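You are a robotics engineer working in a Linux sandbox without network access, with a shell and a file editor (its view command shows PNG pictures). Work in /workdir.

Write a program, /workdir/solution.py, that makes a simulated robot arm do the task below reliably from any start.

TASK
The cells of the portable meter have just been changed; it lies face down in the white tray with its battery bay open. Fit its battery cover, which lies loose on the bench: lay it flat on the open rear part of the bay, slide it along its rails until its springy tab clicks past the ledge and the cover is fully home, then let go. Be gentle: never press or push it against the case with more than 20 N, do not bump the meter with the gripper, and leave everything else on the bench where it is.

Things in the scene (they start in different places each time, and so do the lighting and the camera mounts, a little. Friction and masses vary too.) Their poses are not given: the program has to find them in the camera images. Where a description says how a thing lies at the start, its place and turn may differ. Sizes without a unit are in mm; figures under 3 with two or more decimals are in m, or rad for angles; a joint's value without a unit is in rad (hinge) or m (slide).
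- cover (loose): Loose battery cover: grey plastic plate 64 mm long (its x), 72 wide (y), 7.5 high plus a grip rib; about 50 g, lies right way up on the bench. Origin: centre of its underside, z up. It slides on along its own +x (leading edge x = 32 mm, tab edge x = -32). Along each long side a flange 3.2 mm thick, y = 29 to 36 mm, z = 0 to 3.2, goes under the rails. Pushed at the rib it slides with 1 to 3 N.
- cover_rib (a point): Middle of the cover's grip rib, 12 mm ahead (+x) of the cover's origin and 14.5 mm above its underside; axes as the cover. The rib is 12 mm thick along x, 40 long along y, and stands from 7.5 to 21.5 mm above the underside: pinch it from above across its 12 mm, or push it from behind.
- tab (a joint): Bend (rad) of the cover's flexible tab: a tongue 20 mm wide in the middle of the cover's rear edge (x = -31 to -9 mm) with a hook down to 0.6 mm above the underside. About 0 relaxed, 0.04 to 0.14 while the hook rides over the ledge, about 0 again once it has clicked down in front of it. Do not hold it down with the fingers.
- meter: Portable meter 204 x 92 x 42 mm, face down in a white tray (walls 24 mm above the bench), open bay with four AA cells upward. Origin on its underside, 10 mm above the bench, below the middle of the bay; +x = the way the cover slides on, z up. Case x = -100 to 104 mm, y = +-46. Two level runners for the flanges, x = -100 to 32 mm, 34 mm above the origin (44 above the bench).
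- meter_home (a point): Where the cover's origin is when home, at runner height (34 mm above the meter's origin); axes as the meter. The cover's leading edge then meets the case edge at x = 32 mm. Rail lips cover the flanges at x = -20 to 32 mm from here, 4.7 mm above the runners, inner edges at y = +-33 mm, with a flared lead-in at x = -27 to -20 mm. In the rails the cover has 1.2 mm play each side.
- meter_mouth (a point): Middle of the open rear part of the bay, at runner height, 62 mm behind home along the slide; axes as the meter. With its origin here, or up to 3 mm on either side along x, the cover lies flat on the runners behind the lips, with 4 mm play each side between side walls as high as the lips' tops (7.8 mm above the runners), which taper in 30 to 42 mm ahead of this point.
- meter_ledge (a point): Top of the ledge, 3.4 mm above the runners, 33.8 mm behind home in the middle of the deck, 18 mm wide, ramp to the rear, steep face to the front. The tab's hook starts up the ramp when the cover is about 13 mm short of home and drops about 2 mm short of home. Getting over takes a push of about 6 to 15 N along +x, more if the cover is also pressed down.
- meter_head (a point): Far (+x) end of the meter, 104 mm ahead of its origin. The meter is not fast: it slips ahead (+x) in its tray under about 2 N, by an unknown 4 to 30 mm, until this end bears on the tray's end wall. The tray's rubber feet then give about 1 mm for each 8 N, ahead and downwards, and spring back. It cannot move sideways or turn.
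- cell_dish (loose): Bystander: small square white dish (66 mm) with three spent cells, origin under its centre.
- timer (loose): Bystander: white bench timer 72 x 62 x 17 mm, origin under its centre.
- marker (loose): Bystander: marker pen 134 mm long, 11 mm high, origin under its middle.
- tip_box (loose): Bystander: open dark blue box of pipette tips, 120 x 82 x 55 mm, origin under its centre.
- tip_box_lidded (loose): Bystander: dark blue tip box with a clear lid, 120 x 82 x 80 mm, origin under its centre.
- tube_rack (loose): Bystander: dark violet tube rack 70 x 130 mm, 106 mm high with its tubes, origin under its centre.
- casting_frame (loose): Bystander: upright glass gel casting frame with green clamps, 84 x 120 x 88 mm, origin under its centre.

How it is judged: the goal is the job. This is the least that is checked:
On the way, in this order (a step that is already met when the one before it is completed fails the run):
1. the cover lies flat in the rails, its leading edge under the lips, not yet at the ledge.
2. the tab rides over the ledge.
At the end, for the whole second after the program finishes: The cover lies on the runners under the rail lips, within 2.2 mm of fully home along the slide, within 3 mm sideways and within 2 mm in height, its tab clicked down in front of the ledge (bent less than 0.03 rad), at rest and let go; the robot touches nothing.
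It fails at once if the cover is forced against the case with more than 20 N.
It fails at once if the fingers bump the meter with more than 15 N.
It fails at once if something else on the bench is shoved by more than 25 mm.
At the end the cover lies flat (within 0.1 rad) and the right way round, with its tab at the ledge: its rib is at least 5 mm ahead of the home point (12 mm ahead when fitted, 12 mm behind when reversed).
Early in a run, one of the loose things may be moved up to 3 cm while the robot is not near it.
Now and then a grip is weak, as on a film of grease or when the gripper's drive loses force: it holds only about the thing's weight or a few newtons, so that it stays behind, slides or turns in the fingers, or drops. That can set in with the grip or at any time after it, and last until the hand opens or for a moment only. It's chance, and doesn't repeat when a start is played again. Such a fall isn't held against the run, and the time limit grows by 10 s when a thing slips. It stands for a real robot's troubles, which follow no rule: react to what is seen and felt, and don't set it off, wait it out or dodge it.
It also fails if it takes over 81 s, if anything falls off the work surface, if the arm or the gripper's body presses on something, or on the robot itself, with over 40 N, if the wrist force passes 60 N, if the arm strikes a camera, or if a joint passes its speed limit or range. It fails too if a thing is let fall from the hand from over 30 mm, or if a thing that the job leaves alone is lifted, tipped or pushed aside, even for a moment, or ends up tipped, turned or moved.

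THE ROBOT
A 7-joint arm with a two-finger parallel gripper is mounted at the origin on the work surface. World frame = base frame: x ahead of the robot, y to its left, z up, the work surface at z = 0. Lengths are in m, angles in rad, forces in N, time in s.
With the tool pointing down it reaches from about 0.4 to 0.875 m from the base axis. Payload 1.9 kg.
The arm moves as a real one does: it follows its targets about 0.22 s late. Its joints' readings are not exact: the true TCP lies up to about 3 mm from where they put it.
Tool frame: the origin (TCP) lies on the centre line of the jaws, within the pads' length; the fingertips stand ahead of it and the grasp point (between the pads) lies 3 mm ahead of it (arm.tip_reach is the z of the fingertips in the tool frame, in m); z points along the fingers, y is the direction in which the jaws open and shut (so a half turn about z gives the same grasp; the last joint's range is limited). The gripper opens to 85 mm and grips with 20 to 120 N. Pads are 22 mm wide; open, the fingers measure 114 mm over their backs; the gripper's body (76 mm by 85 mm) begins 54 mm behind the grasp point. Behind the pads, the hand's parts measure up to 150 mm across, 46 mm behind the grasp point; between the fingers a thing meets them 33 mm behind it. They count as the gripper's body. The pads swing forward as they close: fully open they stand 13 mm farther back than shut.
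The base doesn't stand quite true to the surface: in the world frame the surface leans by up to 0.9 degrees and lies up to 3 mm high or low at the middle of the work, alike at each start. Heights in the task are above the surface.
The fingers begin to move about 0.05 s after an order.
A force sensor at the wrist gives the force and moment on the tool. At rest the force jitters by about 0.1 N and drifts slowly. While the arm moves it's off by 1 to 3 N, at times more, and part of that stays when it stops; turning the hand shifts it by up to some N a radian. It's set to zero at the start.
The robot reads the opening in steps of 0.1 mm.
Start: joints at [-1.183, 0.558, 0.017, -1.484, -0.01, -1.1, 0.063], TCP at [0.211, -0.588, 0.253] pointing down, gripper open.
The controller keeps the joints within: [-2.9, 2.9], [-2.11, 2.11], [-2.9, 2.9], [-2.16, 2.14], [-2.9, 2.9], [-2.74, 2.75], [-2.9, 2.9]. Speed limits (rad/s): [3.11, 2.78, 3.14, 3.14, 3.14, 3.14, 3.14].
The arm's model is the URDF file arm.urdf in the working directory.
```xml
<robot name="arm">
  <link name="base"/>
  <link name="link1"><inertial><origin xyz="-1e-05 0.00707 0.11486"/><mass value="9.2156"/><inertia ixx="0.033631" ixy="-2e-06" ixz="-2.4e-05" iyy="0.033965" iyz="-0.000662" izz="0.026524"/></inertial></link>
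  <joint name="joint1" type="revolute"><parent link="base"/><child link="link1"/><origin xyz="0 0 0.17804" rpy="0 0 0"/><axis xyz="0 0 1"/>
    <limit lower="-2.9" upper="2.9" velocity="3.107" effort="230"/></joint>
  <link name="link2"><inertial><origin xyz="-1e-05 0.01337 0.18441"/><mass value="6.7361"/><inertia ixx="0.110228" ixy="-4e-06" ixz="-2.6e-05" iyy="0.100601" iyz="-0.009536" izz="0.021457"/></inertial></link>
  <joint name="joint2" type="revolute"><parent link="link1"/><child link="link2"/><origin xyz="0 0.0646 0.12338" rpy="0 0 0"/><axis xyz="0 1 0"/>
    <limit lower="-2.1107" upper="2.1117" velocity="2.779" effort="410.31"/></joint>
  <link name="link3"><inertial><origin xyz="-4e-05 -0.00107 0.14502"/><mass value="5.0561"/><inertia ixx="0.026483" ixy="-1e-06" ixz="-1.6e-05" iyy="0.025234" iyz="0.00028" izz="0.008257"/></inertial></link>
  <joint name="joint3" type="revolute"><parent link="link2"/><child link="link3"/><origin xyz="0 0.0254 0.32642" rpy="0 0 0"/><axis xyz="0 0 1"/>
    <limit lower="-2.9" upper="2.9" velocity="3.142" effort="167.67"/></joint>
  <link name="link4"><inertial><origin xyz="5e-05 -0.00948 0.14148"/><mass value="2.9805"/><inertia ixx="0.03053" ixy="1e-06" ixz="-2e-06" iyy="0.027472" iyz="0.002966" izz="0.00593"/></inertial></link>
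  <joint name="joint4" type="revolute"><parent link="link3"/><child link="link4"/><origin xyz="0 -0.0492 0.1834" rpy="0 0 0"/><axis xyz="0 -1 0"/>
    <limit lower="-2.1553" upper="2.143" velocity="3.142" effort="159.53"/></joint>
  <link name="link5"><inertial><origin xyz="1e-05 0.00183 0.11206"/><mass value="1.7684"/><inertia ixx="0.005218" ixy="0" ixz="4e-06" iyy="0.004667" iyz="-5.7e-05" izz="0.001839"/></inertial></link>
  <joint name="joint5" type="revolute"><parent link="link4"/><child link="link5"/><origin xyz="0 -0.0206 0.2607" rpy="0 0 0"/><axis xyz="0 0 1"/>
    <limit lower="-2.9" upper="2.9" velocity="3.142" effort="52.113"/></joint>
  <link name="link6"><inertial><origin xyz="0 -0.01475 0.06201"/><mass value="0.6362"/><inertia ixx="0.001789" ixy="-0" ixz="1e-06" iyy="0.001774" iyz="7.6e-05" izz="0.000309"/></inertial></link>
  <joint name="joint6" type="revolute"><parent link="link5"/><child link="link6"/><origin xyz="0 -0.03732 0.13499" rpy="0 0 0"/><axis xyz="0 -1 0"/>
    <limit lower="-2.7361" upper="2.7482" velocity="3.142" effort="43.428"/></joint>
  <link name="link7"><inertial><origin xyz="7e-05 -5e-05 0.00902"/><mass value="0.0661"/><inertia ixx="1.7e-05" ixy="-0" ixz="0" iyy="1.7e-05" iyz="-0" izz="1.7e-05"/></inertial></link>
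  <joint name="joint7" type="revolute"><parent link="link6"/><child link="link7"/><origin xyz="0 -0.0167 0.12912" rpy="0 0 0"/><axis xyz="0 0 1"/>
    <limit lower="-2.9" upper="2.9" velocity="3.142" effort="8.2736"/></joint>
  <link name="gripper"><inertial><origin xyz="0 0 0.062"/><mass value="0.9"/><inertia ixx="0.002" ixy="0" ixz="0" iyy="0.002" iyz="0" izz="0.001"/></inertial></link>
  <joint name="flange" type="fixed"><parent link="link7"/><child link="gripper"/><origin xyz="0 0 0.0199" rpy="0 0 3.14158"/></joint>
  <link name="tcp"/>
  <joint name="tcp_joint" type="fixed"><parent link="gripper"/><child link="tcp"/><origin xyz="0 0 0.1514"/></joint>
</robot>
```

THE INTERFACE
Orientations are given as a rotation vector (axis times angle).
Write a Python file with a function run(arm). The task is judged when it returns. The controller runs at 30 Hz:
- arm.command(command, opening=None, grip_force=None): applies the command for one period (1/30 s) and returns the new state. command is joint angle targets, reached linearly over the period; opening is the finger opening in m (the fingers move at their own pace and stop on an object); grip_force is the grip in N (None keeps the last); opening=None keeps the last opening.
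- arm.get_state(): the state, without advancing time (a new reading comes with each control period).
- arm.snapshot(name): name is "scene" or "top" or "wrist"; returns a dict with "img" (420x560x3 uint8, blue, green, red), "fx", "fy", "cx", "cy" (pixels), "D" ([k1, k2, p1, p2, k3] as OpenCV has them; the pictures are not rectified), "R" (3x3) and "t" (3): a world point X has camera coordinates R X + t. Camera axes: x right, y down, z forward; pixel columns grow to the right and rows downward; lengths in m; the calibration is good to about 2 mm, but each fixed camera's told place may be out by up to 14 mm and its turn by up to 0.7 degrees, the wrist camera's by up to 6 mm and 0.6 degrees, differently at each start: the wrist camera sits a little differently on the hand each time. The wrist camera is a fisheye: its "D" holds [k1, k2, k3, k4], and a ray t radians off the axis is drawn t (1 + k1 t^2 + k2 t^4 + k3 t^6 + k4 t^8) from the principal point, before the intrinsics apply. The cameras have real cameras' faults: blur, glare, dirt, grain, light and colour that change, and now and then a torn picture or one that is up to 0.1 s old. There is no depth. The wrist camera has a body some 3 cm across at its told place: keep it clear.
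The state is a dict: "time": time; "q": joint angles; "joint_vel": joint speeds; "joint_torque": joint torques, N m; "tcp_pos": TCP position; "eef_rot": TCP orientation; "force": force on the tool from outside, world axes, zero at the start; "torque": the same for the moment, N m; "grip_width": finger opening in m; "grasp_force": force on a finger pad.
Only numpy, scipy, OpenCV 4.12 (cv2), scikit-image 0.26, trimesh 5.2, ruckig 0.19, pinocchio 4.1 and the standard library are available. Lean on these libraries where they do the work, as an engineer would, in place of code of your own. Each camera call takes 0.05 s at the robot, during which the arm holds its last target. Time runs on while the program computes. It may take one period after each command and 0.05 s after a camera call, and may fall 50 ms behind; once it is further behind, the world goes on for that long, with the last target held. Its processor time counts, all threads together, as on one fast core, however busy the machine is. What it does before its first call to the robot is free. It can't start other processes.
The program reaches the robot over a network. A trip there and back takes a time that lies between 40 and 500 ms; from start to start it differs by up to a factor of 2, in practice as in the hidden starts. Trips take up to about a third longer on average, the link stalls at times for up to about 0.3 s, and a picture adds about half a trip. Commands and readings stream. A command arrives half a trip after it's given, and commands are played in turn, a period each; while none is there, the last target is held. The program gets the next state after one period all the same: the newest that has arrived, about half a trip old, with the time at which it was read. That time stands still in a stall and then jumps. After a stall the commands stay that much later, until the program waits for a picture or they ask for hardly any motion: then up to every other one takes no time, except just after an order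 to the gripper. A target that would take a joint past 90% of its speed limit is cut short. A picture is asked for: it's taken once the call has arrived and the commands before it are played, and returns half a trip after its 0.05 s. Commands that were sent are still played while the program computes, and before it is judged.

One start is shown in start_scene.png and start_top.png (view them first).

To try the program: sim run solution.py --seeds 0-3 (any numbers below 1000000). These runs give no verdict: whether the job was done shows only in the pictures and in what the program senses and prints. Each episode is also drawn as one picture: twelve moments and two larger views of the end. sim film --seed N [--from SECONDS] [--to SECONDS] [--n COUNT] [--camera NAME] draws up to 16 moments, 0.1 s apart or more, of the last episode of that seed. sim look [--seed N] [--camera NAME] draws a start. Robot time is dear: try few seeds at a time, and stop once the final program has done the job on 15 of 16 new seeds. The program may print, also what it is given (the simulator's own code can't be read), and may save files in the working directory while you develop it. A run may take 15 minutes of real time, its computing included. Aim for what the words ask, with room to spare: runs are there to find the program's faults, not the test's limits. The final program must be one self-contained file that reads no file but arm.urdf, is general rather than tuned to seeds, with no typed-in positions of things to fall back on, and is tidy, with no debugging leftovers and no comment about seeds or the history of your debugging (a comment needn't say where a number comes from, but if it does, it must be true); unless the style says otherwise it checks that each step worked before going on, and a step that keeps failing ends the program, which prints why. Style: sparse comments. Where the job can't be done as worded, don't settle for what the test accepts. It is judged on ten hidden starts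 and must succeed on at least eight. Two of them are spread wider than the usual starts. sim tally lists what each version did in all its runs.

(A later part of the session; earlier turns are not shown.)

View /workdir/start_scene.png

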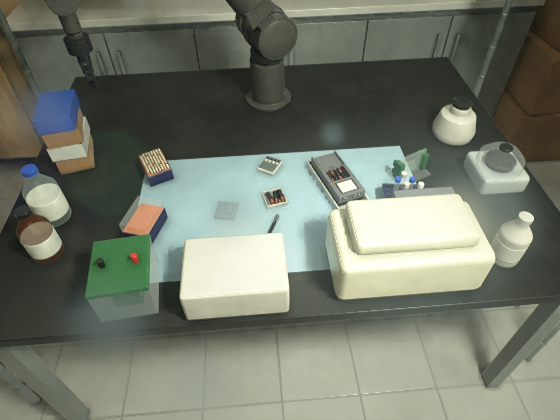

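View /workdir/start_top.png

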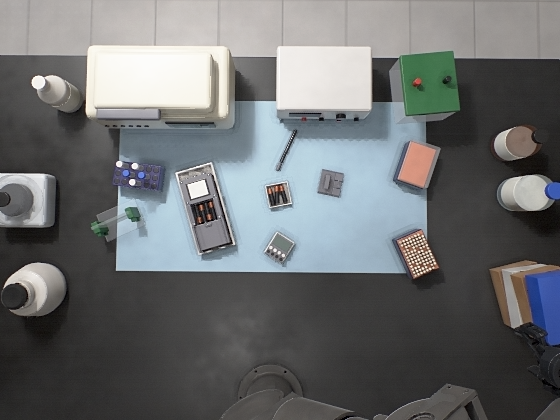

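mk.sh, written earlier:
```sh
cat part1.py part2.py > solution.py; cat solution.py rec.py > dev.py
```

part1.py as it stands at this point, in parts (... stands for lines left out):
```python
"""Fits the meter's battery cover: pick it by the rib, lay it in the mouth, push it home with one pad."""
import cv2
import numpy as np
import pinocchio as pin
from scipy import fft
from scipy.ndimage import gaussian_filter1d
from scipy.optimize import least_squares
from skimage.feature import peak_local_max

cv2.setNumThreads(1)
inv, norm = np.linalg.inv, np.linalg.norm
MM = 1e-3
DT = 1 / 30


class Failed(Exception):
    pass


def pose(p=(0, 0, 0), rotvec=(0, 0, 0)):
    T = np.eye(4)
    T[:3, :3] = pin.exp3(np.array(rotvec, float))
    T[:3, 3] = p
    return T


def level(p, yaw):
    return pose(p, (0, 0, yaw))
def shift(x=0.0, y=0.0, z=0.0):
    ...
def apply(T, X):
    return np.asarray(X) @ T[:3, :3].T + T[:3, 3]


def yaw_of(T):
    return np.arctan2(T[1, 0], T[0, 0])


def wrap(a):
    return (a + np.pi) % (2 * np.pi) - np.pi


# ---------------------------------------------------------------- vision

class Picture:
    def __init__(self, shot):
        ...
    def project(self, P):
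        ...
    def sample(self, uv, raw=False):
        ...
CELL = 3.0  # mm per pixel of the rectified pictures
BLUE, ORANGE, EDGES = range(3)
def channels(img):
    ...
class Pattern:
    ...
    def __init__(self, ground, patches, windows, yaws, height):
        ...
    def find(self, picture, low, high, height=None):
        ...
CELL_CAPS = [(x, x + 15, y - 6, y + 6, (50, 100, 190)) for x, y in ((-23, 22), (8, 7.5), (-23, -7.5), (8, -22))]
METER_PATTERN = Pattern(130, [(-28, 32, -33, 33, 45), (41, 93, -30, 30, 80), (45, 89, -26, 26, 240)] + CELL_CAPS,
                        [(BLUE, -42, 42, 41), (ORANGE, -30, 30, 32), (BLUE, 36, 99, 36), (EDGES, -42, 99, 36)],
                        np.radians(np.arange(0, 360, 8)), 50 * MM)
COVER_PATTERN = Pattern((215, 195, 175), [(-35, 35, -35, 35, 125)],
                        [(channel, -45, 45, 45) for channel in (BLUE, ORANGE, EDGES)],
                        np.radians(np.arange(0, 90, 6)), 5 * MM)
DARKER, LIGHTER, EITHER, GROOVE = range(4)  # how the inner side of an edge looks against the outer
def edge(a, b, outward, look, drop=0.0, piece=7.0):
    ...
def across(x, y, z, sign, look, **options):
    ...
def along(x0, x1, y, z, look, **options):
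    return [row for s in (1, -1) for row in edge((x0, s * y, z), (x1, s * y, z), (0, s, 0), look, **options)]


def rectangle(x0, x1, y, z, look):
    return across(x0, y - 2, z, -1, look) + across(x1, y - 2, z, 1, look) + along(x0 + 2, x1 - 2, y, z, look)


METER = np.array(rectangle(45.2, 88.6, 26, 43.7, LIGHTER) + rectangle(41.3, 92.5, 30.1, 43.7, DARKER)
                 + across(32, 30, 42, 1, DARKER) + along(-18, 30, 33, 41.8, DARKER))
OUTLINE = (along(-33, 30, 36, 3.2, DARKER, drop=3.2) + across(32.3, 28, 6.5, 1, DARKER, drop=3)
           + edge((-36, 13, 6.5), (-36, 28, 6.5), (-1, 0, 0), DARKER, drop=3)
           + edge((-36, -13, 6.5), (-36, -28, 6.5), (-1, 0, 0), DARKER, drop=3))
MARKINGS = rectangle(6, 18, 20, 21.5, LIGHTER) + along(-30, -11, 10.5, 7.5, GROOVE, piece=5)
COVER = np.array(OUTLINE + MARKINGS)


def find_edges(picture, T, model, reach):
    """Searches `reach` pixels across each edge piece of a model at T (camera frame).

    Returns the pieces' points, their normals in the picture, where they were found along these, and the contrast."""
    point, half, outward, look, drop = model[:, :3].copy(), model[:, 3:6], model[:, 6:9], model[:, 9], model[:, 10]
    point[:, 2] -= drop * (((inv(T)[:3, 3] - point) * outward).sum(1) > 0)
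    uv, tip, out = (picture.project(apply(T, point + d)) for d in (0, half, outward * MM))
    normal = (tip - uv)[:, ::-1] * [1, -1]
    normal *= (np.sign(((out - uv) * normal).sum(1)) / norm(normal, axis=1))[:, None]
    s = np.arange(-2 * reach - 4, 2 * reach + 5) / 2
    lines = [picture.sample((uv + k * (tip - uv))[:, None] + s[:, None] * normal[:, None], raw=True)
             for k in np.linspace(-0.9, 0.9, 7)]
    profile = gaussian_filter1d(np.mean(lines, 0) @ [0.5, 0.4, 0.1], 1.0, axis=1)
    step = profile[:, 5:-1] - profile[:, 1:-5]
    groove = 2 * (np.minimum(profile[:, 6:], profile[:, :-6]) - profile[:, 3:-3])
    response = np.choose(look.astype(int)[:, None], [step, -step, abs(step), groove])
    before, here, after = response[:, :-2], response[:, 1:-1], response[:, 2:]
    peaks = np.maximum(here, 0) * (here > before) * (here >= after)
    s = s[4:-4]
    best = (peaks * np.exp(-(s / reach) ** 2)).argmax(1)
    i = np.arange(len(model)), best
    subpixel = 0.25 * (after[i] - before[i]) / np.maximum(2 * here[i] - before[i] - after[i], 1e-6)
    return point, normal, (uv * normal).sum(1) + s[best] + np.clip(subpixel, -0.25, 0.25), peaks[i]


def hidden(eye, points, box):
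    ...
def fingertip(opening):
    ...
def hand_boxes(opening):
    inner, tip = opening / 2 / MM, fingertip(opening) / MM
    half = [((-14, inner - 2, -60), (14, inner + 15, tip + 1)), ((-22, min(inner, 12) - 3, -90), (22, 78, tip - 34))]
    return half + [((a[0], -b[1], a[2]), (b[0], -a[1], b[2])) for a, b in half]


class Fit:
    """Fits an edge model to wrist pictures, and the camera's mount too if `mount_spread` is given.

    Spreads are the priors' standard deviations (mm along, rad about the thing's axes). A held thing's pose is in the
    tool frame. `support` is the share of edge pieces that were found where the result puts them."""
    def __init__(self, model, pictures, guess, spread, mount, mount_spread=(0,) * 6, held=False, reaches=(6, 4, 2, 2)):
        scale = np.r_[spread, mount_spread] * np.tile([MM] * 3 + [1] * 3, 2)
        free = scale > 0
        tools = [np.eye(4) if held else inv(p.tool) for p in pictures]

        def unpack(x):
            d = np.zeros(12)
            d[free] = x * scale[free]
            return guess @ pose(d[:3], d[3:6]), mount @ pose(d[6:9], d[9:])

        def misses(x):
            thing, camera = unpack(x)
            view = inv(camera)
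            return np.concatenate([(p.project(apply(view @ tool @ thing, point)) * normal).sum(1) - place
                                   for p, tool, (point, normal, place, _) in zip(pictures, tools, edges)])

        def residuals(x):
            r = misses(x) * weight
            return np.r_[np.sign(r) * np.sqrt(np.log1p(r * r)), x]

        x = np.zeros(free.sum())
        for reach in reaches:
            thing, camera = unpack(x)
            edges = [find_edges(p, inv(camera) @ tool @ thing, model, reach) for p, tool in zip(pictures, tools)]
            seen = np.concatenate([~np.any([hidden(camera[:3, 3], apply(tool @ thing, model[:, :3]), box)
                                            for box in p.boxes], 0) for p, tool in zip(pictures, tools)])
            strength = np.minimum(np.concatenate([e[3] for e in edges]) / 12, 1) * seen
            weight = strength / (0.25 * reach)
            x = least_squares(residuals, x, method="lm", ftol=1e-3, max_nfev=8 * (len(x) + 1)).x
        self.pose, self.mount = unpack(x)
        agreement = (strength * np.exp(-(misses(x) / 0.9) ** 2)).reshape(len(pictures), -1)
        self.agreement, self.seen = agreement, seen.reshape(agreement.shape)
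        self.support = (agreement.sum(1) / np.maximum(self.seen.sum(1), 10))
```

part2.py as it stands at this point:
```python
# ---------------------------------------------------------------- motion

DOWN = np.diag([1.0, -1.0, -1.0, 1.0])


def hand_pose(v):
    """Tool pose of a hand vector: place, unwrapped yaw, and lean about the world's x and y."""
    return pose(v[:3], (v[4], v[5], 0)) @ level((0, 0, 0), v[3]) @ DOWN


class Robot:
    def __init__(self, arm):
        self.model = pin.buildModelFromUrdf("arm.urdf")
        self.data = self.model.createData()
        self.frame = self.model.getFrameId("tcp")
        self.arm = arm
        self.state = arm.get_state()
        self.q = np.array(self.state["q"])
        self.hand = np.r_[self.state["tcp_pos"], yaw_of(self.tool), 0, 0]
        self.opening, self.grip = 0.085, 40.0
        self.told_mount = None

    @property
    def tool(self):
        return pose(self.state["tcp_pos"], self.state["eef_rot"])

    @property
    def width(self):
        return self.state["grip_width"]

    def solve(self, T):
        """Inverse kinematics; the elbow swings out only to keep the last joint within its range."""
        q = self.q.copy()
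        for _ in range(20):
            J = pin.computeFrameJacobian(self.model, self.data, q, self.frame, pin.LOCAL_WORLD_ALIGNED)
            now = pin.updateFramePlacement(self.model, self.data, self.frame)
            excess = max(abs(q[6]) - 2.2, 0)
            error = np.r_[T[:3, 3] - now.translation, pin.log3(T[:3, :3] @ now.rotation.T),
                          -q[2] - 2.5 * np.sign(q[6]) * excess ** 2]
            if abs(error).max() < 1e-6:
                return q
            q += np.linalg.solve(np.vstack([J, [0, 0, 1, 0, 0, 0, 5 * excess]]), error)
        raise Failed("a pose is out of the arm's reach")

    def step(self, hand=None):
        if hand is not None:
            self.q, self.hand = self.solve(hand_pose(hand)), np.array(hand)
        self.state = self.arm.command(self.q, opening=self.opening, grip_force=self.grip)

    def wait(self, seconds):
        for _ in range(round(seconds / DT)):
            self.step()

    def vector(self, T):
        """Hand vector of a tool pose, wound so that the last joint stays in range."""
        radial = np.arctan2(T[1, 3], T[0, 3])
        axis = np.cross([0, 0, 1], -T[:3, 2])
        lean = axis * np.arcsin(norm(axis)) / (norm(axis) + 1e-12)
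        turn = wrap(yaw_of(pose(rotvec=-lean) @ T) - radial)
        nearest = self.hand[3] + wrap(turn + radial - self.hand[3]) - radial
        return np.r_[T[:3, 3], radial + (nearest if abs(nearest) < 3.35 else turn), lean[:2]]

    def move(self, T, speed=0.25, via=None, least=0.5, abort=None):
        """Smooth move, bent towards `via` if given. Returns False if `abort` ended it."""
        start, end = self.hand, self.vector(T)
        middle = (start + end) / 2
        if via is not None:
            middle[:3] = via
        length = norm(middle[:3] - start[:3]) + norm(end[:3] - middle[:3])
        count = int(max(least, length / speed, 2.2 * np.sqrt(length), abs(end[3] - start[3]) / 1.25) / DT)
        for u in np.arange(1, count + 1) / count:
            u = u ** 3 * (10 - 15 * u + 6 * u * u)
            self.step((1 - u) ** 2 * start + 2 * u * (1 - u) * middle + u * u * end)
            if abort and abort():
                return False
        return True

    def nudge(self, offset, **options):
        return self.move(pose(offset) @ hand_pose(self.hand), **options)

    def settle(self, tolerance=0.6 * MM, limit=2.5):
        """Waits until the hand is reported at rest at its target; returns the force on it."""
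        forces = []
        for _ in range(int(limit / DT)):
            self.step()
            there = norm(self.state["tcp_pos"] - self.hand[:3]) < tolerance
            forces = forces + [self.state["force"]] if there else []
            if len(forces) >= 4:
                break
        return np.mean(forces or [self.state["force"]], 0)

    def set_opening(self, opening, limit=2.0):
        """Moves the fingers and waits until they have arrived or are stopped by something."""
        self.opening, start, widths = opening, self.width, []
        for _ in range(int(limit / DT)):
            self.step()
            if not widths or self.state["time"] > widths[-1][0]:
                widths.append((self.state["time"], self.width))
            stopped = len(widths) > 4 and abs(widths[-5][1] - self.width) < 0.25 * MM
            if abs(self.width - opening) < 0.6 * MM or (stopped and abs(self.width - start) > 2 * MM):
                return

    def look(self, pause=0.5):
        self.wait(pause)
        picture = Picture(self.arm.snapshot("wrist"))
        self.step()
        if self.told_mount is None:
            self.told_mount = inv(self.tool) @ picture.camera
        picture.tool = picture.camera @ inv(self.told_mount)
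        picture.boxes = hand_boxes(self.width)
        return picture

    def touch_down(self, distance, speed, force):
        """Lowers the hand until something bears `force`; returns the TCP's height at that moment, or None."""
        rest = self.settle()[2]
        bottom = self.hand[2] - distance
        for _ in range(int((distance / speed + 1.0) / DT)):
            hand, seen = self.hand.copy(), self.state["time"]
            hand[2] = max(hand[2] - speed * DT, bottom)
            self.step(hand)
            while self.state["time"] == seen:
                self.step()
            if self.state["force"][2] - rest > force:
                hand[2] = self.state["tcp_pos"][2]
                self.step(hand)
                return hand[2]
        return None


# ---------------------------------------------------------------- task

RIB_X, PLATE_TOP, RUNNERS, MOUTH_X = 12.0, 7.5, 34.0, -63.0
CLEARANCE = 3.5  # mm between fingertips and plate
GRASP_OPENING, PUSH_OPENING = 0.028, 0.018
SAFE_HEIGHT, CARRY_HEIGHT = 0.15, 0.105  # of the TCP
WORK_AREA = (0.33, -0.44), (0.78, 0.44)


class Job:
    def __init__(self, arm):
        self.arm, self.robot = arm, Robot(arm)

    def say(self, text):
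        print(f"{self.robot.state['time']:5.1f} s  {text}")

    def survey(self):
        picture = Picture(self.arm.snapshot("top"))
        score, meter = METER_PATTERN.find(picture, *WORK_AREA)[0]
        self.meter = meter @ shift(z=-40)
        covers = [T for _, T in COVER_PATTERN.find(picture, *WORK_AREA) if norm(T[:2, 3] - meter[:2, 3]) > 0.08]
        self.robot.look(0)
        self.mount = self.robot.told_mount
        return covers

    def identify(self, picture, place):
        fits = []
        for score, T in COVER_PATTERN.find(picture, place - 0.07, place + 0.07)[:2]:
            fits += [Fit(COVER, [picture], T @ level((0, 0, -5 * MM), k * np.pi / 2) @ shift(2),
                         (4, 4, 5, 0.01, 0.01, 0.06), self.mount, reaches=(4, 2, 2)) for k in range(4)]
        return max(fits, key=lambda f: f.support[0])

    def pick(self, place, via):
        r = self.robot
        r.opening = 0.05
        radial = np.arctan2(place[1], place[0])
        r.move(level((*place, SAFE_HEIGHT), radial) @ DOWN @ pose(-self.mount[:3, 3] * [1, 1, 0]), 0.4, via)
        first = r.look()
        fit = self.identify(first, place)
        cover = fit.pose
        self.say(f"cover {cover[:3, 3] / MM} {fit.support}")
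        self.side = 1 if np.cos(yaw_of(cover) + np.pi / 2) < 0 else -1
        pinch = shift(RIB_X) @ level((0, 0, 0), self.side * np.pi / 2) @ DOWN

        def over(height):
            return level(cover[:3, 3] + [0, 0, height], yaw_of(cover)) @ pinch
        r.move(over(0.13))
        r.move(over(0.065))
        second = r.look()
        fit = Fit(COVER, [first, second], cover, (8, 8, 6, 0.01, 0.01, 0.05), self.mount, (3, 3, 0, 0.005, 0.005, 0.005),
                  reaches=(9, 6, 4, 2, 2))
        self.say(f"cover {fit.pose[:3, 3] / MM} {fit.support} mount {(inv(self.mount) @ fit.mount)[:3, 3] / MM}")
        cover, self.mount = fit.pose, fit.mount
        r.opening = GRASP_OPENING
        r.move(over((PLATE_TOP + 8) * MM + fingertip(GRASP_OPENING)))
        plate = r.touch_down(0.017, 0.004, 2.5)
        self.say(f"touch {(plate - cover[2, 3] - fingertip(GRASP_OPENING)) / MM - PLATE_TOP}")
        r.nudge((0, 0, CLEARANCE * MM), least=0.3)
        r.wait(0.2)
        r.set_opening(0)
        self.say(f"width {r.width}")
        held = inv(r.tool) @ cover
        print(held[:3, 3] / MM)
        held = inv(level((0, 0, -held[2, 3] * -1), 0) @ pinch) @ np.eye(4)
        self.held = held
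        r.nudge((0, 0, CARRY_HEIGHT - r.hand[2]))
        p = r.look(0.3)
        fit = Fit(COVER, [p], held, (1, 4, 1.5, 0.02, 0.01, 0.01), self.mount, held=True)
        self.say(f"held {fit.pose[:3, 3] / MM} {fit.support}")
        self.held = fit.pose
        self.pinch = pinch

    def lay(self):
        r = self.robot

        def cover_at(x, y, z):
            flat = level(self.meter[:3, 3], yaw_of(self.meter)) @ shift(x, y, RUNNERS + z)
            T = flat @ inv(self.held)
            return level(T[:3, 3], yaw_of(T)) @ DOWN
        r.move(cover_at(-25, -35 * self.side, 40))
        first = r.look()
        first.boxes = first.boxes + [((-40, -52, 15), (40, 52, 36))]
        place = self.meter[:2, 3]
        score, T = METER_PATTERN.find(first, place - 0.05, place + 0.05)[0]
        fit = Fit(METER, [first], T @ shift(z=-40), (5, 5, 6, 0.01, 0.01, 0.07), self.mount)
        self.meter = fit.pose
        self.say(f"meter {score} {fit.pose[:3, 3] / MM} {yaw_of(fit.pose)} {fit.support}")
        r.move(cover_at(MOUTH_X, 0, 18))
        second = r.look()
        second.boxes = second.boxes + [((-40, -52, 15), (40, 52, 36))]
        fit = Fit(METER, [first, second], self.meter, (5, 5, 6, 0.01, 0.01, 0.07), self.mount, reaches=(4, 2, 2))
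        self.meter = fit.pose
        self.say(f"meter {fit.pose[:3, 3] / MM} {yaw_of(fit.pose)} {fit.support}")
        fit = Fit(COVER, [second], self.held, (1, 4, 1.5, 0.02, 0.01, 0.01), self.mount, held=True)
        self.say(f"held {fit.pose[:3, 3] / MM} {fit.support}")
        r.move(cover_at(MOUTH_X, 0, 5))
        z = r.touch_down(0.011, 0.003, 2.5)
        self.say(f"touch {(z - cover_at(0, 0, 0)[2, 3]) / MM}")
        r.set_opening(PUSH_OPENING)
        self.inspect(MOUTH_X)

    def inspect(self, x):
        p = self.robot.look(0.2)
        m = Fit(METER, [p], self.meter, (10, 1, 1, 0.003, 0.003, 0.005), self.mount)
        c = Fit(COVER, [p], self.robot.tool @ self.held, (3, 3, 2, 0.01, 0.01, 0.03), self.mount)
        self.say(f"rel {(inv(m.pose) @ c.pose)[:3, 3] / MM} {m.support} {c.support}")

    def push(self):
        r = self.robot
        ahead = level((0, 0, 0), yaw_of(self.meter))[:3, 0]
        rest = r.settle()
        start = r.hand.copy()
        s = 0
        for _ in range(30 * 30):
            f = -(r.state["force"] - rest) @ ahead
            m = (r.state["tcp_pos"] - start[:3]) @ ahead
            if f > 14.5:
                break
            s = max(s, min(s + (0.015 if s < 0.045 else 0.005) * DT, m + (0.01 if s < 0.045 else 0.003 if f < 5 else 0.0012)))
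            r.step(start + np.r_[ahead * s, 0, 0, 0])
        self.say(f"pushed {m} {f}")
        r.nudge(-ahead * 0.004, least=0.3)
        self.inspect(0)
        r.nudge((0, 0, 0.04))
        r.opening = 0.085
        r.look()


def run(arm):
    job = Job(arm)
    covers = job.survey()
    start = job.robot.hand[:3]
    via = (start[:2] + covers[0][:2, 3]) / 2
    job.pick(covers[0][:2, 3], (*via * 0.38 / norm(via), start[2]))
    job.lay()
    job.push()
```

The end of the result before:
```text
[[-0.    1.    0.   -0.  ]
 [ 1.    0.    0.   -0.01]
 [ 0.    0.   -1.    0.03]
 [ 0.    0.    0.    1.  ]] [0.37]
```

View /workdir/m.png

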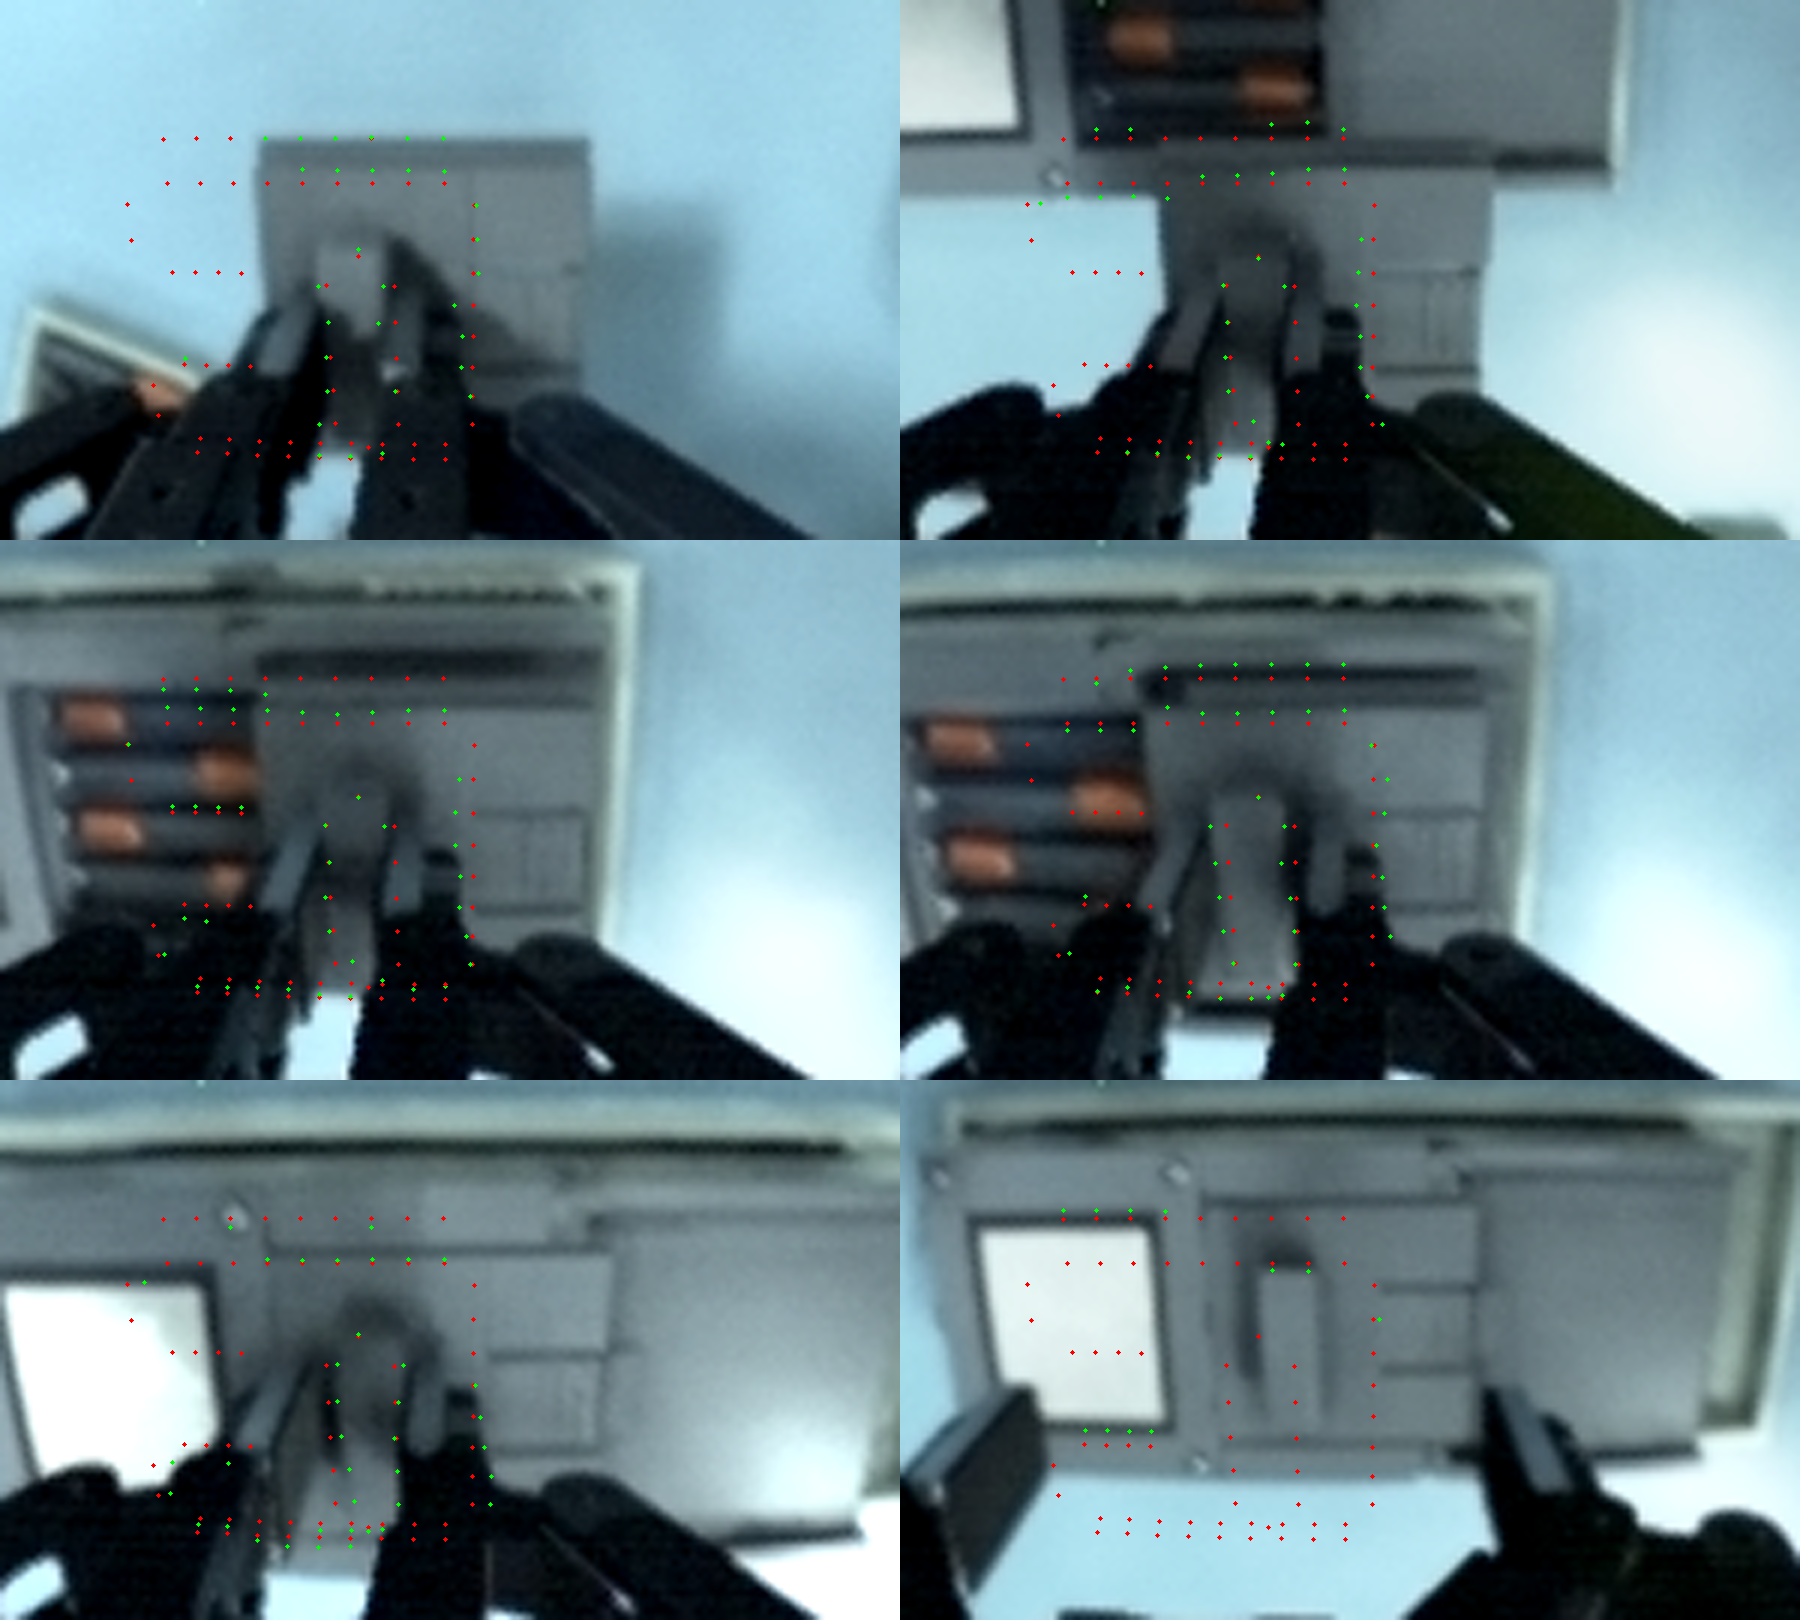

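```bash
cd /workdir; python - <<'E'
s=open('part1.py').read()
a=s.index("OUTLINE = (");b=s.index("def find_edges")
s=s[:a]+'''MARKINGS = rectangle(6, 18, 20, 21.5, LIGHTER) + along(-30, -11, 10.5, 7.5, GROOVE, piece=5)


def cover_ends(look):
    return across(32.3, 28, 6.5, 1, look, drop=3) + [
        row for s in (1, -1) for row in edge((-36, 13 * s, 6.5), (-36, 28 * s, 6.5), (-1, 0, 0), look, drop=3)]


COVER_ON_MAT = np.array(MARKINGS + cover_ends(DARKER) + along(-33, 30, 36, 3.2, DARKER, drop=3.2))
COVER_ON_CASE = np.array(MARKINGS + cover_ends(EITHER) + along(-33, 30, 31.3, 7.5, LIGHTER))


'''+s[b:]
a=s.index("        self.pose, self.mount = unpack(x)")
s=s[:a]+'''        self.model = model
        self.pose, self.mount = unpack(x)
        self.seen = seen.reshape(len(pictures), -1)
        self.found = (strength * np.exp(-(misses(x) / 0.9) ** 2)).reshape(self.seen.shape)

    def support(self, pieces=None):
        """Share of the visible pieces (of the first `pieces`) that were found in place, in the worst picture."""
        return (self.found[:, :pieces].sum(1) / np.maximum(self.seen[:, :pieces].sum(1), 6)).min()


'''
s=s.replace(" `support` is the share of edge pieces that were found where the result puts them.","")
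s=s.replace("class Failed(Exception):\n    pass\n",'class Failed(Exception):\n    """The job cannot go on."""\n\n\nclass Retry(Exception):\n    """The cover has to be looked for and picked up again."""\n')
s=s.replace("def wrap(a):",'''def tilt_of(T):
    return np.arccos(min(abs(T[2, 2]), 1))


def levelled(T):
    """Drops a tilt that is too small to be measured."""
    return T if tilt_of(T) > 0.05 else level(T[:3, 3], yaw_of(T)) @ np.diag([1, *[np.sign(T[2, 2])] * 2, 1])


def wrap(a):''')
s=s.replace("push it home with one pad","slide it home by feel")
open('part1.py','w').write(s)

s=open('part2.py').read()
a=s.index("    def move(self")
s=s[:a]+'''    def move(self, T, speed=0.25, via=None, least=0.5):
        """Smooth move, bent towards `via` if given."""
        start, end = self.hand, self.vector(T)
        middle = (start + end) / 2
        if via is not None:
            middle[:3] = via
        length = norm(middle[:3] - start[:3]) + norm(end[:3] - middle[:3])
        count = int(max(least, length / speed, 2.2 * np.sqrt(length), abs(end[3:] - start[3:]).max() / 1.25) / DT)
        for u in np.arange(1, count + 1) / count:
            u = u ** 3 * (10 - 15 * u + 6 * u * u)
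            self.step((1 - u) ** 2 * start + 2 * u * (1 - u) * middle + u * u * end)

    def to_height(self, z, **options):
        self.move(pose((0, 0, z - self.hand[2])) @ hand_pose(self.hand), **options)

    def settle(self, tolerance=0.8 * MM, limit=2.5):
        """Waits until the hand is reported at its target; returns the force on it."""
        forces = []
        for _ in range(int(limit / DT)):
            self.step()
            there = norm(self.state["tcp_pos"] - self.hand[:3]) < tolerance
            forces = forces + [self.state["force"]] if there else []
            if len(forces) >= 4:
                break
        return np.mean(forces or [self.state["force"]], 0)

    def set_opening(self, opening, limit=2.0):
        """Moves the fingers and waits until they have arrived or are stopped by something."""
        self.opening, start, widths = opening, self.width, {}
        for _ in range(int(limit / DT)):
            self.step()
            widths[self.state["time"]] = self.width
            stopped = len(widths) > 4 and np.ptp(list(widths.values())[-5:]) < 0.25 * MM
            if abs(self.width - opening) < 0.6 * MM or (stopped and abs(self.width - start) > 2 * MM):
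                return

    def look(self, pause=0.5):
        self.wait(pause)
        picture = Picture(self.arm.snapshot("wrist"))
        self.step()
        if self.told_mount is None:
            self.told_mount = inv(self.tool) @ picture.camera
        picture.tool = picture.camera @ inv(self.told_mount)
        picture.boxes = hand_boxes(self.width)
        return picture

    def touch_down(self, distance, lead):
        """Lowers the hand until something bears on it; returns the TCP's height at that moment, or None.

        The target stays within `lead` of the reported height, which bounds the force however late the reports are."""
        rest = self.settle()[2]
        hand = self.hand.copy()
        bottom = hand[2] - distance
        for _ in range(int((3 + distance / MM) / DT)):
            height = self.state["tcp_pos"][2]
            if self.state["force"][2] - rest > TOUCH_FORCE:
                hand[2] = height
                self.step(hand)
                return height
            if height < bottom + 0.5 * MM:
                break
            hand[2] = max(hand[2] - 0.006 * DT, height - lead, bottom)
            self.step(hand)
        return None


# ---------------------------------------------------------------- task

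RIB_X, PLATE_TOP, RUNNERS, MOUTH_X = 12.0, 7.5, 34.0, -63.0  # mm
CLEARANCE = 3.5  # mm between the fingertips and the cover's plate
LOOK_OPENING, GRASP_OPENING, GUIDE_OPENING = 0.05, 0.028, 0.018
SAFE_HEIGHT, CARRY_HEIGHT = 0.15, 0.105  # of the TCP
SEATING_FORCE, MOST_FORCE = 9.0, 16.0
WORK_AREA = np.array([(0.33, -0.44), (0.78, 0.44)])
HELD_COVER_BOX = (-40, -52, 15), (40, 52, 36)


class Job:
    def __init__(self, arm):
        self.arm, self.robot = arm, Robot(arm)
        self.mount = self.meter = None
        self.side = 1  # the cover's side (y) on which the camera is
        self.held = None  # the cover's pose in the tool frame

    def say(self, text):
        print(f"{self.robot.state['time']:5.1f} s  {text}")

    @property
    def pinch(self):
        """The tool's pose at the rib, in the cover's frame and at the height of its underside."""
        return shift(RIB_X) @ level((0, 0, 0), self.side * np.pi / 2) @ DOWN

    def survey(self):
        """Places the meter roughly from the top camera; returns the likely poses of the cover, best first."""
        for _ in range(3):
            picture = Picture(self.arm.snapshot("top"))
            score, meter = METER_PATTERN.find(picture, *WORK_AREA)[0]
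            if score > 0.52:
                break
        self.meter = meter @ shift(z=-40)
        covers = [T for _, T in COVER_PATTERN.find(picture, *WORK_AREA) if norm(T[:2, 3] - meter[:2, 3]) > 0.08]
        self.robot.look(0)
        self.mount = self.robot.told_mount
        return covers

    def look_down_at(self, place, yaw, height=SAFE_HEIGHT, via=None):
        self.robot.move(level((*place, height), yaw) @ DOWN @ pose(-self.mount[:3, 3] * [1, 1, 0]), 0.4, via)
        return self.robot.look()

    def recognise(self, picture, guess, radius, fallen):
        """The best fit of the cover near a guess, or None. A fallen cover may lie askew, or on the meter."""
        place = guess[:2, 3]
        spread = (4, 4, 12, 0.1, 0.1, 0.08) if fallen else (4, 4, 5, 0.01, 0.01, 0.06)
        fits = [(score, Fit(COVER_ON_MAT, [picture], T @ level((0, 0, -5 * MM), k * np.pi / 2) @ shift(2), spread,
                            self.mount, reaches=(4, 2, 2)))
                for score, T in COVER_PATTERN.find(picture, place - radius, place + radius)[:2] for k in range(4)]
        fits = [(score, f) for score, f in fits if score > 0.3]
        if fallen and np.all(abs(apply(inv(self.meter), guess[:3, 3])[:2]) < (0.14, 0.08)):
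            start = level((*place, self.meter[2, 3] + (RUNNERS + 4) * MM), yaw_of(guess))
            steps = np.arange(-24, 25, 12)
            fits += [(0.5, Fit(COVER_ON_CASE, [picture], start @ shift(x, y), (8, 8, 4, 0.06, 0.06, 0.15), self.mount,
                               reaches=(5, 3, 2))) for x in steps for y in steps]
        rated = [(score + f.support() + 2 * f.support(len(MARKINGS)), f) for score, f in fits]
        rating, fit = max(rated, key=lambda r: r[0], default=(0, None))
        print("rating", rating, sorted([round(r[0], 2) for r in rated])[-3:])
        return fit if rating > 1.9 else None

    def find_cover(self, guesses, fallen):
        """Looks at each guess from a safe height, then at the whole bench; returns the picture and the fit."""
        r = self.robot
        r.opening = LOOK_OPENING
        guesses, searched = list(guesses[:2]), False
        while guesses:
            guess = guesses.pop(0)
            place, via = guess[:2, 3], None
            if r.hand[2] > 0.2:
                # The first sweep keeps close to the base, inside the tall things around the mat.
                middle = r.hand[:2] + place
                via = (*middle * 0.38 / norm(middle), r.hand[2])
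            picture = self.look_down_at(place, r.hand[3] if fallen and r.hand[3] ** 2 < 4 else
                                        np.arctan2(place[1], place[0]), via=via)
            radius = 0.14 if fallen else 0.07
            fit = self.recognise(picture, guess, radius, fallen)
            if fit is None:
                picture = r.look(0.1)
                fit = self.recognise(picture, guess, radius, fallen)
            if fit is not None and norm(fit.pose[:2, 3] - place) < 0.06:
                return picture, fit
            if fit is not None:
                guesses.insert(0, fit.pose)
            elif not guesses and not searched:
                searched = True
                picture = self.look_down_at(WORK_AREA.mean(0), 0, height=0.2)
                guesses = [T for _, T in COVER_PATTERN.find(picture, *WORK_AREA)[:3]]
        raise Failed("the cover cannot be found")

    def above(self, cover, height):
        return levelled(cover) @ shift(z=height) @ self.pinch

    def measure_cover(self, picture, fit, fallen):
        """Turns the hand over the rib and refines the cover's pose, and the camera's mount, with a second picture."""
        r, cover = self.robot, fit.pose
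        if not self.in_bay(cover):
            # The camera goes on the robot's side, away from the instruments behind the mat.
            self.side = 1 if np.sin(yaw_of(cover)) > 0 else -1
        r.move(pose((0, 0, 0.13 - cover[2, 3])) @ level(cover[:3, 3], yaw_of(cover)) @ self.pinch)
        r.move(self.above(cover, 65))
        spread = (8, 8, 10, 0.1, 0.1, 0.05) if fallen else (8, 8, 6, 0.01, 0.01, 0.05)
        mount_spread = (1, 1, 0, 0, 0, 0) if fallen else (3, 3, 0, 0.005, 0.005, 0.005)
        for _ in range(2):
            pictures = [picture, r.look()]
            for reaches in (9, 6, 4, 2, 2), (14, 9, 6, 4, 2, 2):
                fit = Fit(fit.model, pictures, cover, spread, self.mount, mount_spread, reaches=reaches)
                print("measure", fit.pose[:3, 3] / MM, tilt_of(fit.pose), fit.support(), fit.support(len(MARKINGS)), (inv(self.mount) @ fit.mount)[:3, 3] / MM)
                if fit.support() > 0.45 and fit.support(len(MARKINGS)) > 0.3:
                    self.mount = fit.mount
                    return fit.pose
        raise Retry("the second picture of the cover does not agree with the first", cover)

    def straddle(self, cover):
        """Puts the fingers on either side of the rib, just clear of the plate, whose height is found by touch."""
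        r = self.robot
        r.opening = GRASP_OPENING
        on_plate = self.above(cover, PLATE_TOP + fingertip(GRASP_OPENING) / MM)
        r.move(pose((0, 0, 9 * MM)) @ on_plate, least=0.7)
        height = r.touch_down(19 * MM, lead=1.6 * MM)
        if height is None:
            raise Retry("the fingers did not meet the cover", cover)
        error = height - on_plate[2, 3]
        print("touch", error / MM)
        self.mount = pose((0, 0, -error)) @ self.mount
        # The joints stick when they reverse, so the hand rises further and comes down again.
        r.to_height(height + 10 * MM, least=0.25)
        r.wait(0.15)
        r.to_height(height + CLEARANCE * MM, least=0.3)
        r.settle()
        self.held = inv(shift(z=PLATE_TOP + (r.state["tcp_pos"][2] - height + fingertip(GRASP_OPENING)) / MM) @ self.pinch)

    def pick(self, cover):
        r = self.robot
        r.set_opening(0)
        if not 0.008 < r.width < 0.015:
            raise Retry("the fingers did not close on the rib", cover)
        r.held = self.held
        r.to_height(max(CARRY_HEIGHT, r.hand[2] + 0.03))
        self.track_held(r.look(0.3), COVER_ON_CASE if cover[2, 3] > 0.025 else COVER_ON_MAT, cover)

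    def track_held(self, picture, model, origin):
        """Measures the cover in the fingers. One that has turned too far is put back and let go."""
        r = self.robot
        firm, loose = (Fit(model, [picture], self.held, spread, self.mount, held=True, reaches=reaches)
                       for spread, reaches in (((0.7, 2, 0.7, 0.01, 0.005, 0.005), (4, 2, 2)),
                                               ((1, 6, 4, 0.15, 0.03, 0.01), (9, 6, 4, 2, 2))))
        fit = loose if loose.support() > firm.support() + 0.15 else firm
        print("held", firm.pose[:3, 3] / MM, firm.support(), loose.pose[:3, 3] / MM, tilt_of(loose.pose), loose.support())
        if fit.support() > 0.35:
            self.held = r.held = levelled(fit.pose)

    def measure_meter(self, pictures):
        for picture in pictures:
            picture.boxes = picture.boxes + [HELD_COVER_BOX]
        fit = Fit(METER, pictures, self.meter, (5, 5, 6, 0.01, 0.01, 0.07), self.mount)
        print("meter", fit.pose[:3, 3] / MM, yaw_of(fit.pose), fit.support())
        if fit.support() > 0.5:
            self.meter = level(fit.pose[:3, 3], yaw_of(fit.pose))
        return fit.support() > 0.5

    def over_runners(self, x, y, z):
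        """The tool pose that puts the held cover at this place above the runners."""
        return self.meter @ shift(x, y, RUNNERS + z) @ inv(self.held)

    def lay(self, origin):
        r = self.robot
        for radius in 0.05, 0.05, 0.25, 0.05:
            r.move(self.over_runners(-25, -20 * self.side, 40), least=0.1)
            first = r.look()
            place = self.meter[:2, 3]
            score, meter = METER_PATTERN.find(first, place - radius, place + radius)[0]
            print("score", score)
            if score > 0.45:
                self.meter = meter @ shift(z=-40)
                if self.measure_meter([first]) and radius < 0.1:
                    break
        else:
            raise Failed("the meter cannot be made out")
        r.move(self.over_runners(MOUTH_X, 0, 20))
        for _ in range(3):
            second = r.look()
            self.track_held(second, COVER_ON_CASE, origin)
            if self.measure_meter([first, second]):
                break
        else:
            raise Failed("the pictures of the meter do not agree")
        r.move(self.over_runners(MOUTH_X, 0, 11))
        height = r.touch_down(18 * MM, lead=2.4 * MM)
        if height is None:
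            raise Failed("the cover did not meet the runners")
        error = height - self.over_runners(0, 0, 0)[2, 3]
        print("laid", error / MM)
        cover = r.tool @ self.held
        r.held = None
        r.set_opening(GUIDE_OPENING)
        if error > 4.5 * MM or tilt_of(hand_pose(r.hand)) > 0.05 or self.held[2, 3] > 0.037:
            raise Retry("the cover was not laid cleanly", cover)
        fit = Fit(COVER_ON_CASE, [r.look(0)], cover, (2, 2, 1, 0.02, 0.01, 0.02), self.mount, reaches=(4, 2, 2))
        print("rel", self.offset(fit.pose), fit.support())
        if not self.in_bay(fit.pose):
            raise Retry("the cover does not lie on the runners", cover)

    def offset(self, cover):
        """The cover's place from home, in mm along the meter's axes."""
        return apply(inv(self.meter), cover[:3, 3]) / MM - (0, 0, RUNNERS)

    def in_bay(self, cover):
        x, y, z = self.offset(cover)
        turn = abs(wrap(yaw_of(cover) - yaw_of(self.meter)))
        return -69 < x < 35 and abs(y) < 4.5 and abs(z) < 4.5 and turn < 0.1 and tilt_of(cover) < 0.07

    def slide(self, trust_click):
        """Nudges the free cover into the rails, which centre it, then pinches it and pushes until it stops hard.

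        The target leads the reported place by a few mm only, which bounds the force however late the reports are."""
        r = self.robot
        axes = self.meter[:3, :3]
        rest = r.settle(tolerance=2 * MM)
        start = r.hand.copy()
        begin = self.offset(r.tool @ self.held)[0] * MM
        r.opening = GUIDE_OPENING
        target, peak, clicked, extra, places = np.zeros(3), 0.0, False, 0.0, []
        for _ in range(int(30 / DT)):
            force = (r.state["force"] - rest) @ axes
            push, moved = -force[0], (r.state["tcp_pos"] - start[:3]) @ axes[:, 0]
            x = begin + moved
            if x > -30 * MM:
                r.opening = 0
            if x > -15 * MM:
                peak = max(peak, push)
                clicked |= trust_click and peak > 4 and push < 0.4 * peak
            if (clicked and push > SEATING_FORCE) or norm(force) > MOST_FORCE or x > 45 * MM:
                break
            places.append(x)
            if push > 3 and len(places) > 15 and x - places[-15] < 0.3 * MM:
                extra += 0.8 * MM * DT
            if clicked:
                lead, speed = 2.8 * MM, 0.005
            elif push > 3.5 or peak > 3.5:
                lead, speed = 3.3 * MM, 0.005
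            else:
                lead, speed = (8 * MM, 0.016) if x < -22 * MM else (5 * MM, 0.009)
            target[0] = min(target[0] + speed * DT, moved + lead + extra)
            target[1:] += 0.15 * MM * DT * (force[1:] - np.clip(force[1:], (-1.5, -1), (1.5, 3.5)))
            r.step(start + np.r_[axes @ target, 0, 0, 0])
        self.say(f"pushed to {push:.1f} N, {'after' if clicked else 'without'} a clear click")
        print(x, peak, force, extra, target)
        cover = r.tool @ self.held
        r.step(np.r_[r.state["tcp_pos"], start[3:]])
        r.set_opening(GRASP_OPENING - 0.004)
        r.to_height(r.hand[2] + 0.03)
        return cover

    def inspect(self, cover):
        """Measures the meter, which may have slipped ahead, and the cover on it, from straight above."""
        r = self.robot
        r.opening = LOOK_OPENING
        self.look_down_at((cover @ shift(15))[:2, 3], r.hand[3], height=max(r.hand[2], 0.112))
        best = None
        for _ in range(3):
            picture = r.look(0)
            meter = max((Fit(LABEL, [picture], self.meter @ shift(x), (5, 2, 2, 0.003, 0.003, 0.005), self.mount,
                             reaches=(4, 2, 2)) for x in range(0, 36, 7)), key=Fit.support)
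            fit = max((Fit(COVER_ON_CASE, [picture], cover @ shift(x), (3, 2, 1, 0.01, 0.02, 0.02), self.mount,
                           reaches=(3, 2, 2)) for x in (-4, 0, 4)), key=Fit.support)
            if meter.support() > 0.5 and fit.support() > 0.35:
                self.meter = level(meter.pose[:3, 3], yaw_of(meter.pose))
                print("inspect", self.offset(fit.pose), meter.support(), fit.support())
                return fit.pose
        raise Failed("the cover cannot be made out on the meter")

    def bring_cover(self):
        """Ends with the cover on the runners and the fingers on either side of its rib."""
        r = self.robot
        guesses, fallen = self.survey(), False
        for _ in range(4):
            try:
                cover = self.measure_cover(*self.find_cover(guesses, fallen), fallen)
                self.straddle(cover)
                if not (fallen and self.in_bay(cover)):
                    self.pick(cover)
                    self.lay(cover)
                return
            except Retry as retry:
                why, last_seen = retry.args
                self.say(why)
                guesses, fallen, r.held = [last_seen], True, None
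                r.set_opening(GRASP_OPENING)
                r.to_height(max(r.hand[2], 0.13))
        raise Failed("the cover could not be brought to the meter")

    def run(self):
        self.bring_cover()
        for attempt in range(3):
            cover = self.inspect(self.slide(trust_click=attempt == 0))
            short = -self.offset(cover)[0]
            if abs(short) < 2.2 and self.in_bay(cover):
                self.say("the cover is home")
                return
            self.say(f"the cover is {short:.1f} mm short of home")
            if attempt == 2 or not self.in_bay(cover):
                raise Failed("the cover does not slide home")
            self.robot.move(self.above(cover, 65))
            self.straddle(cover)


def run(arm):
    job = Job(arm)
    try:
        job.run()
    except (Failed, Retry) as error:
        job.say(f"giving up: {error.args[0]}")
'''
s=s.replace("        self.told_mount = None\n","        self.told_mount = None\n        self.held = None  # pose in the tool frame of what is being carried\n",1)
s=s.replace("grip_force=self.grip)\n",'grip_force=self.grip)\n        if self.held is not None and self.width < 6 * MM:\n            raise Retry("the cover slipped out of the fingers", self.tool @ self.held)\n')
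s=s.replace("DOWN = np.diag([1.0, -1.0, -1.0, 1.0])\n","DOWN = np.diag([1.0, -1.0, -1.0, 1.0])\nTOUCH_FORCE = 2.5\n")
open('part2.py','w').write(s)
s=open('part1.py').read()
s=s.replace('''METER = np.array(rectangle(45.2, 88.6, 26, 43.7, LIGHTER) + rectangle(41.3, 92.5, 30.1, 43.7, DARKER)
                 + across(32, 30, 42, 1, DARKER) + along(-18, 30, 33, 41.8, DARKER))''','''LABEL = np.array(rectangle(45.2, 88.6, 26, 43.7, LIGHTER) + rectangle(41.3, 92.5, 30.1, 43.7, DARKER))
METER = np.vstack([LABEL, across(32, 30, 42, 1, DARKER), along(-18, 30, 33, 41.8, DARKER)])''')
open('part1.py','w').write(s)
E
sh mk.sh; sim run dev.py --seeds 0-1
```

```text
seed 0: ran (61.49 s, 0.59 s of it while the program computed)
  peaks (forces smoothed over 0.04 s; joint_speed as a share of its limit): {'wrist_N': 35.78, 'joint_speed': 0.71}
  printed:
    rating 2.89770974920848 [np.float64(1.02), np.float64(1.1), np.float64(2.9)]
    measure [589.08 293.99  -8.23] 0.0065525091754745505 0.37405354460866835 0.2927137444749967 [-0.29 -6.41  0.  ]
    measure [591.36 284.92  -5.95] 0.012535976341457745 0.5914652851357818 0.6042774101972961 [ 7.29 -4.32 -0.  ]
    touch 3.137054305698269
    held [ 1.17 11.71 32.34] 0.429098801690681 [ 2.05 11.61 30.29] 0.042388954349014456 0.4378358282172769
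    score 0.655476450920105
    meter [ 592.23 -199.06   15.03] -0.29917489261856295 0.9749139059024285
    held [ 3.48 12.64 32.75] 0.47856342254872936 [ 2.23 12.23 35.24] 0.04208725559333715 0.5035863374717358
    meter [ 591.91 -199.19   15.38] -0.3004205073379032 0.9069361457986128
    laid 3.549808539078075
    rel [-64.66   0.38   3.14] 0.5425851035460754
     35.2 s  pushed to 9.1 N, after a clear click
    0.018138439158125685 9.050513925821932 [-9.05  1.76  3.33] 0.0 [0.08 0.   0.  ]
    inspect [9.22 0.13 3.44] 0.9791442206064774 0.3926245832361273
     37.9 s  the cover is -9.2 mm short of home
    touch -4.949374007675492
     47.2 s  pushed to 14.3 N, without a clear click
    0.011056478233507815 14.254580345784246 [-14.25   0.29   7.92] 0.0 [0. 0. 0.]
    inspect [9.56 0.32 0.66] 0.9724874879440705 0.4893497686903483
     49.9 s  the cover is -9.6 mm short of home
    touch 2.5627173028868464
     57.3 s  pushed to 14.5 N, without a clear click
    0.011209565086407662 14.472202753664089 [-14.47  -0.16   8.08] 2.6666666666666667e-05 [0. 0. 0.]
    inspect [12.85  0.41  0.24] 0.9789144124606918 0.5533305959817493
     60.0 s  the cover is -12.9 mm short of home
     60.0 s  giving up: the cover does not slide home
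    d/r2105.pkl
seed 1: ran (36.46 s, 0.62 s of it while the program computed)
  peaks (forces smoothed over 0.04 s; joint_speed as a share of its limit): {'wrist_N': 13.91, 'joint_speed': 0.7}
  printed:
    rating 3.149914028926314 [np.float64(1.62), np.float64(1.66), np.float64(3.15)]
    measure [616.5  118.76  -2.53] 0.005953979811223905 0.8403883635194579 0.6018136589757594 [ 4.53 -3.48  0.  ]
    touch 1.2525994723799858
    held [ 0.11 11.89 32.65] 0.6639115224625881 [-0.77 11.25 34.51] 0.05529431561848761 0.7070066811141056
    score 0.6942967027425766
    meter [ 603.61 -179.38    9.58] 0.11942972910225497 0.7780032487587896
    held [ 0.31 12.12 32.66] 0.8276201780660705 [ 0.42 12.18 32.69] 0.010346470599394827 0.831473064278185
    meter [ 603.15 -182.36   10.99] 0.1564595373677408 0.8423873761429892
    laid 1.518928482510118
    rel [-62.84   0.3    1.44] 0.8088850889105987
     32.3 s  pushed to 9.2 N, after a clear click
    0.02503862060849059 9.249694864525068 [-9.25 -1.64  2.75] 0.0 [ 0.09 -0.    0.  ]
    inspect [-1.39  1.18  2.46] 0.9563050955054972 0.6980887090038802
     35.0 s  the cover is home
    d/r693.pkl
seed 0 drawn, picture: /workdir/pics/film_8_0.png
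seed 1 drawn, picture: /workdir/pics/film_8_1.png
2 run
```

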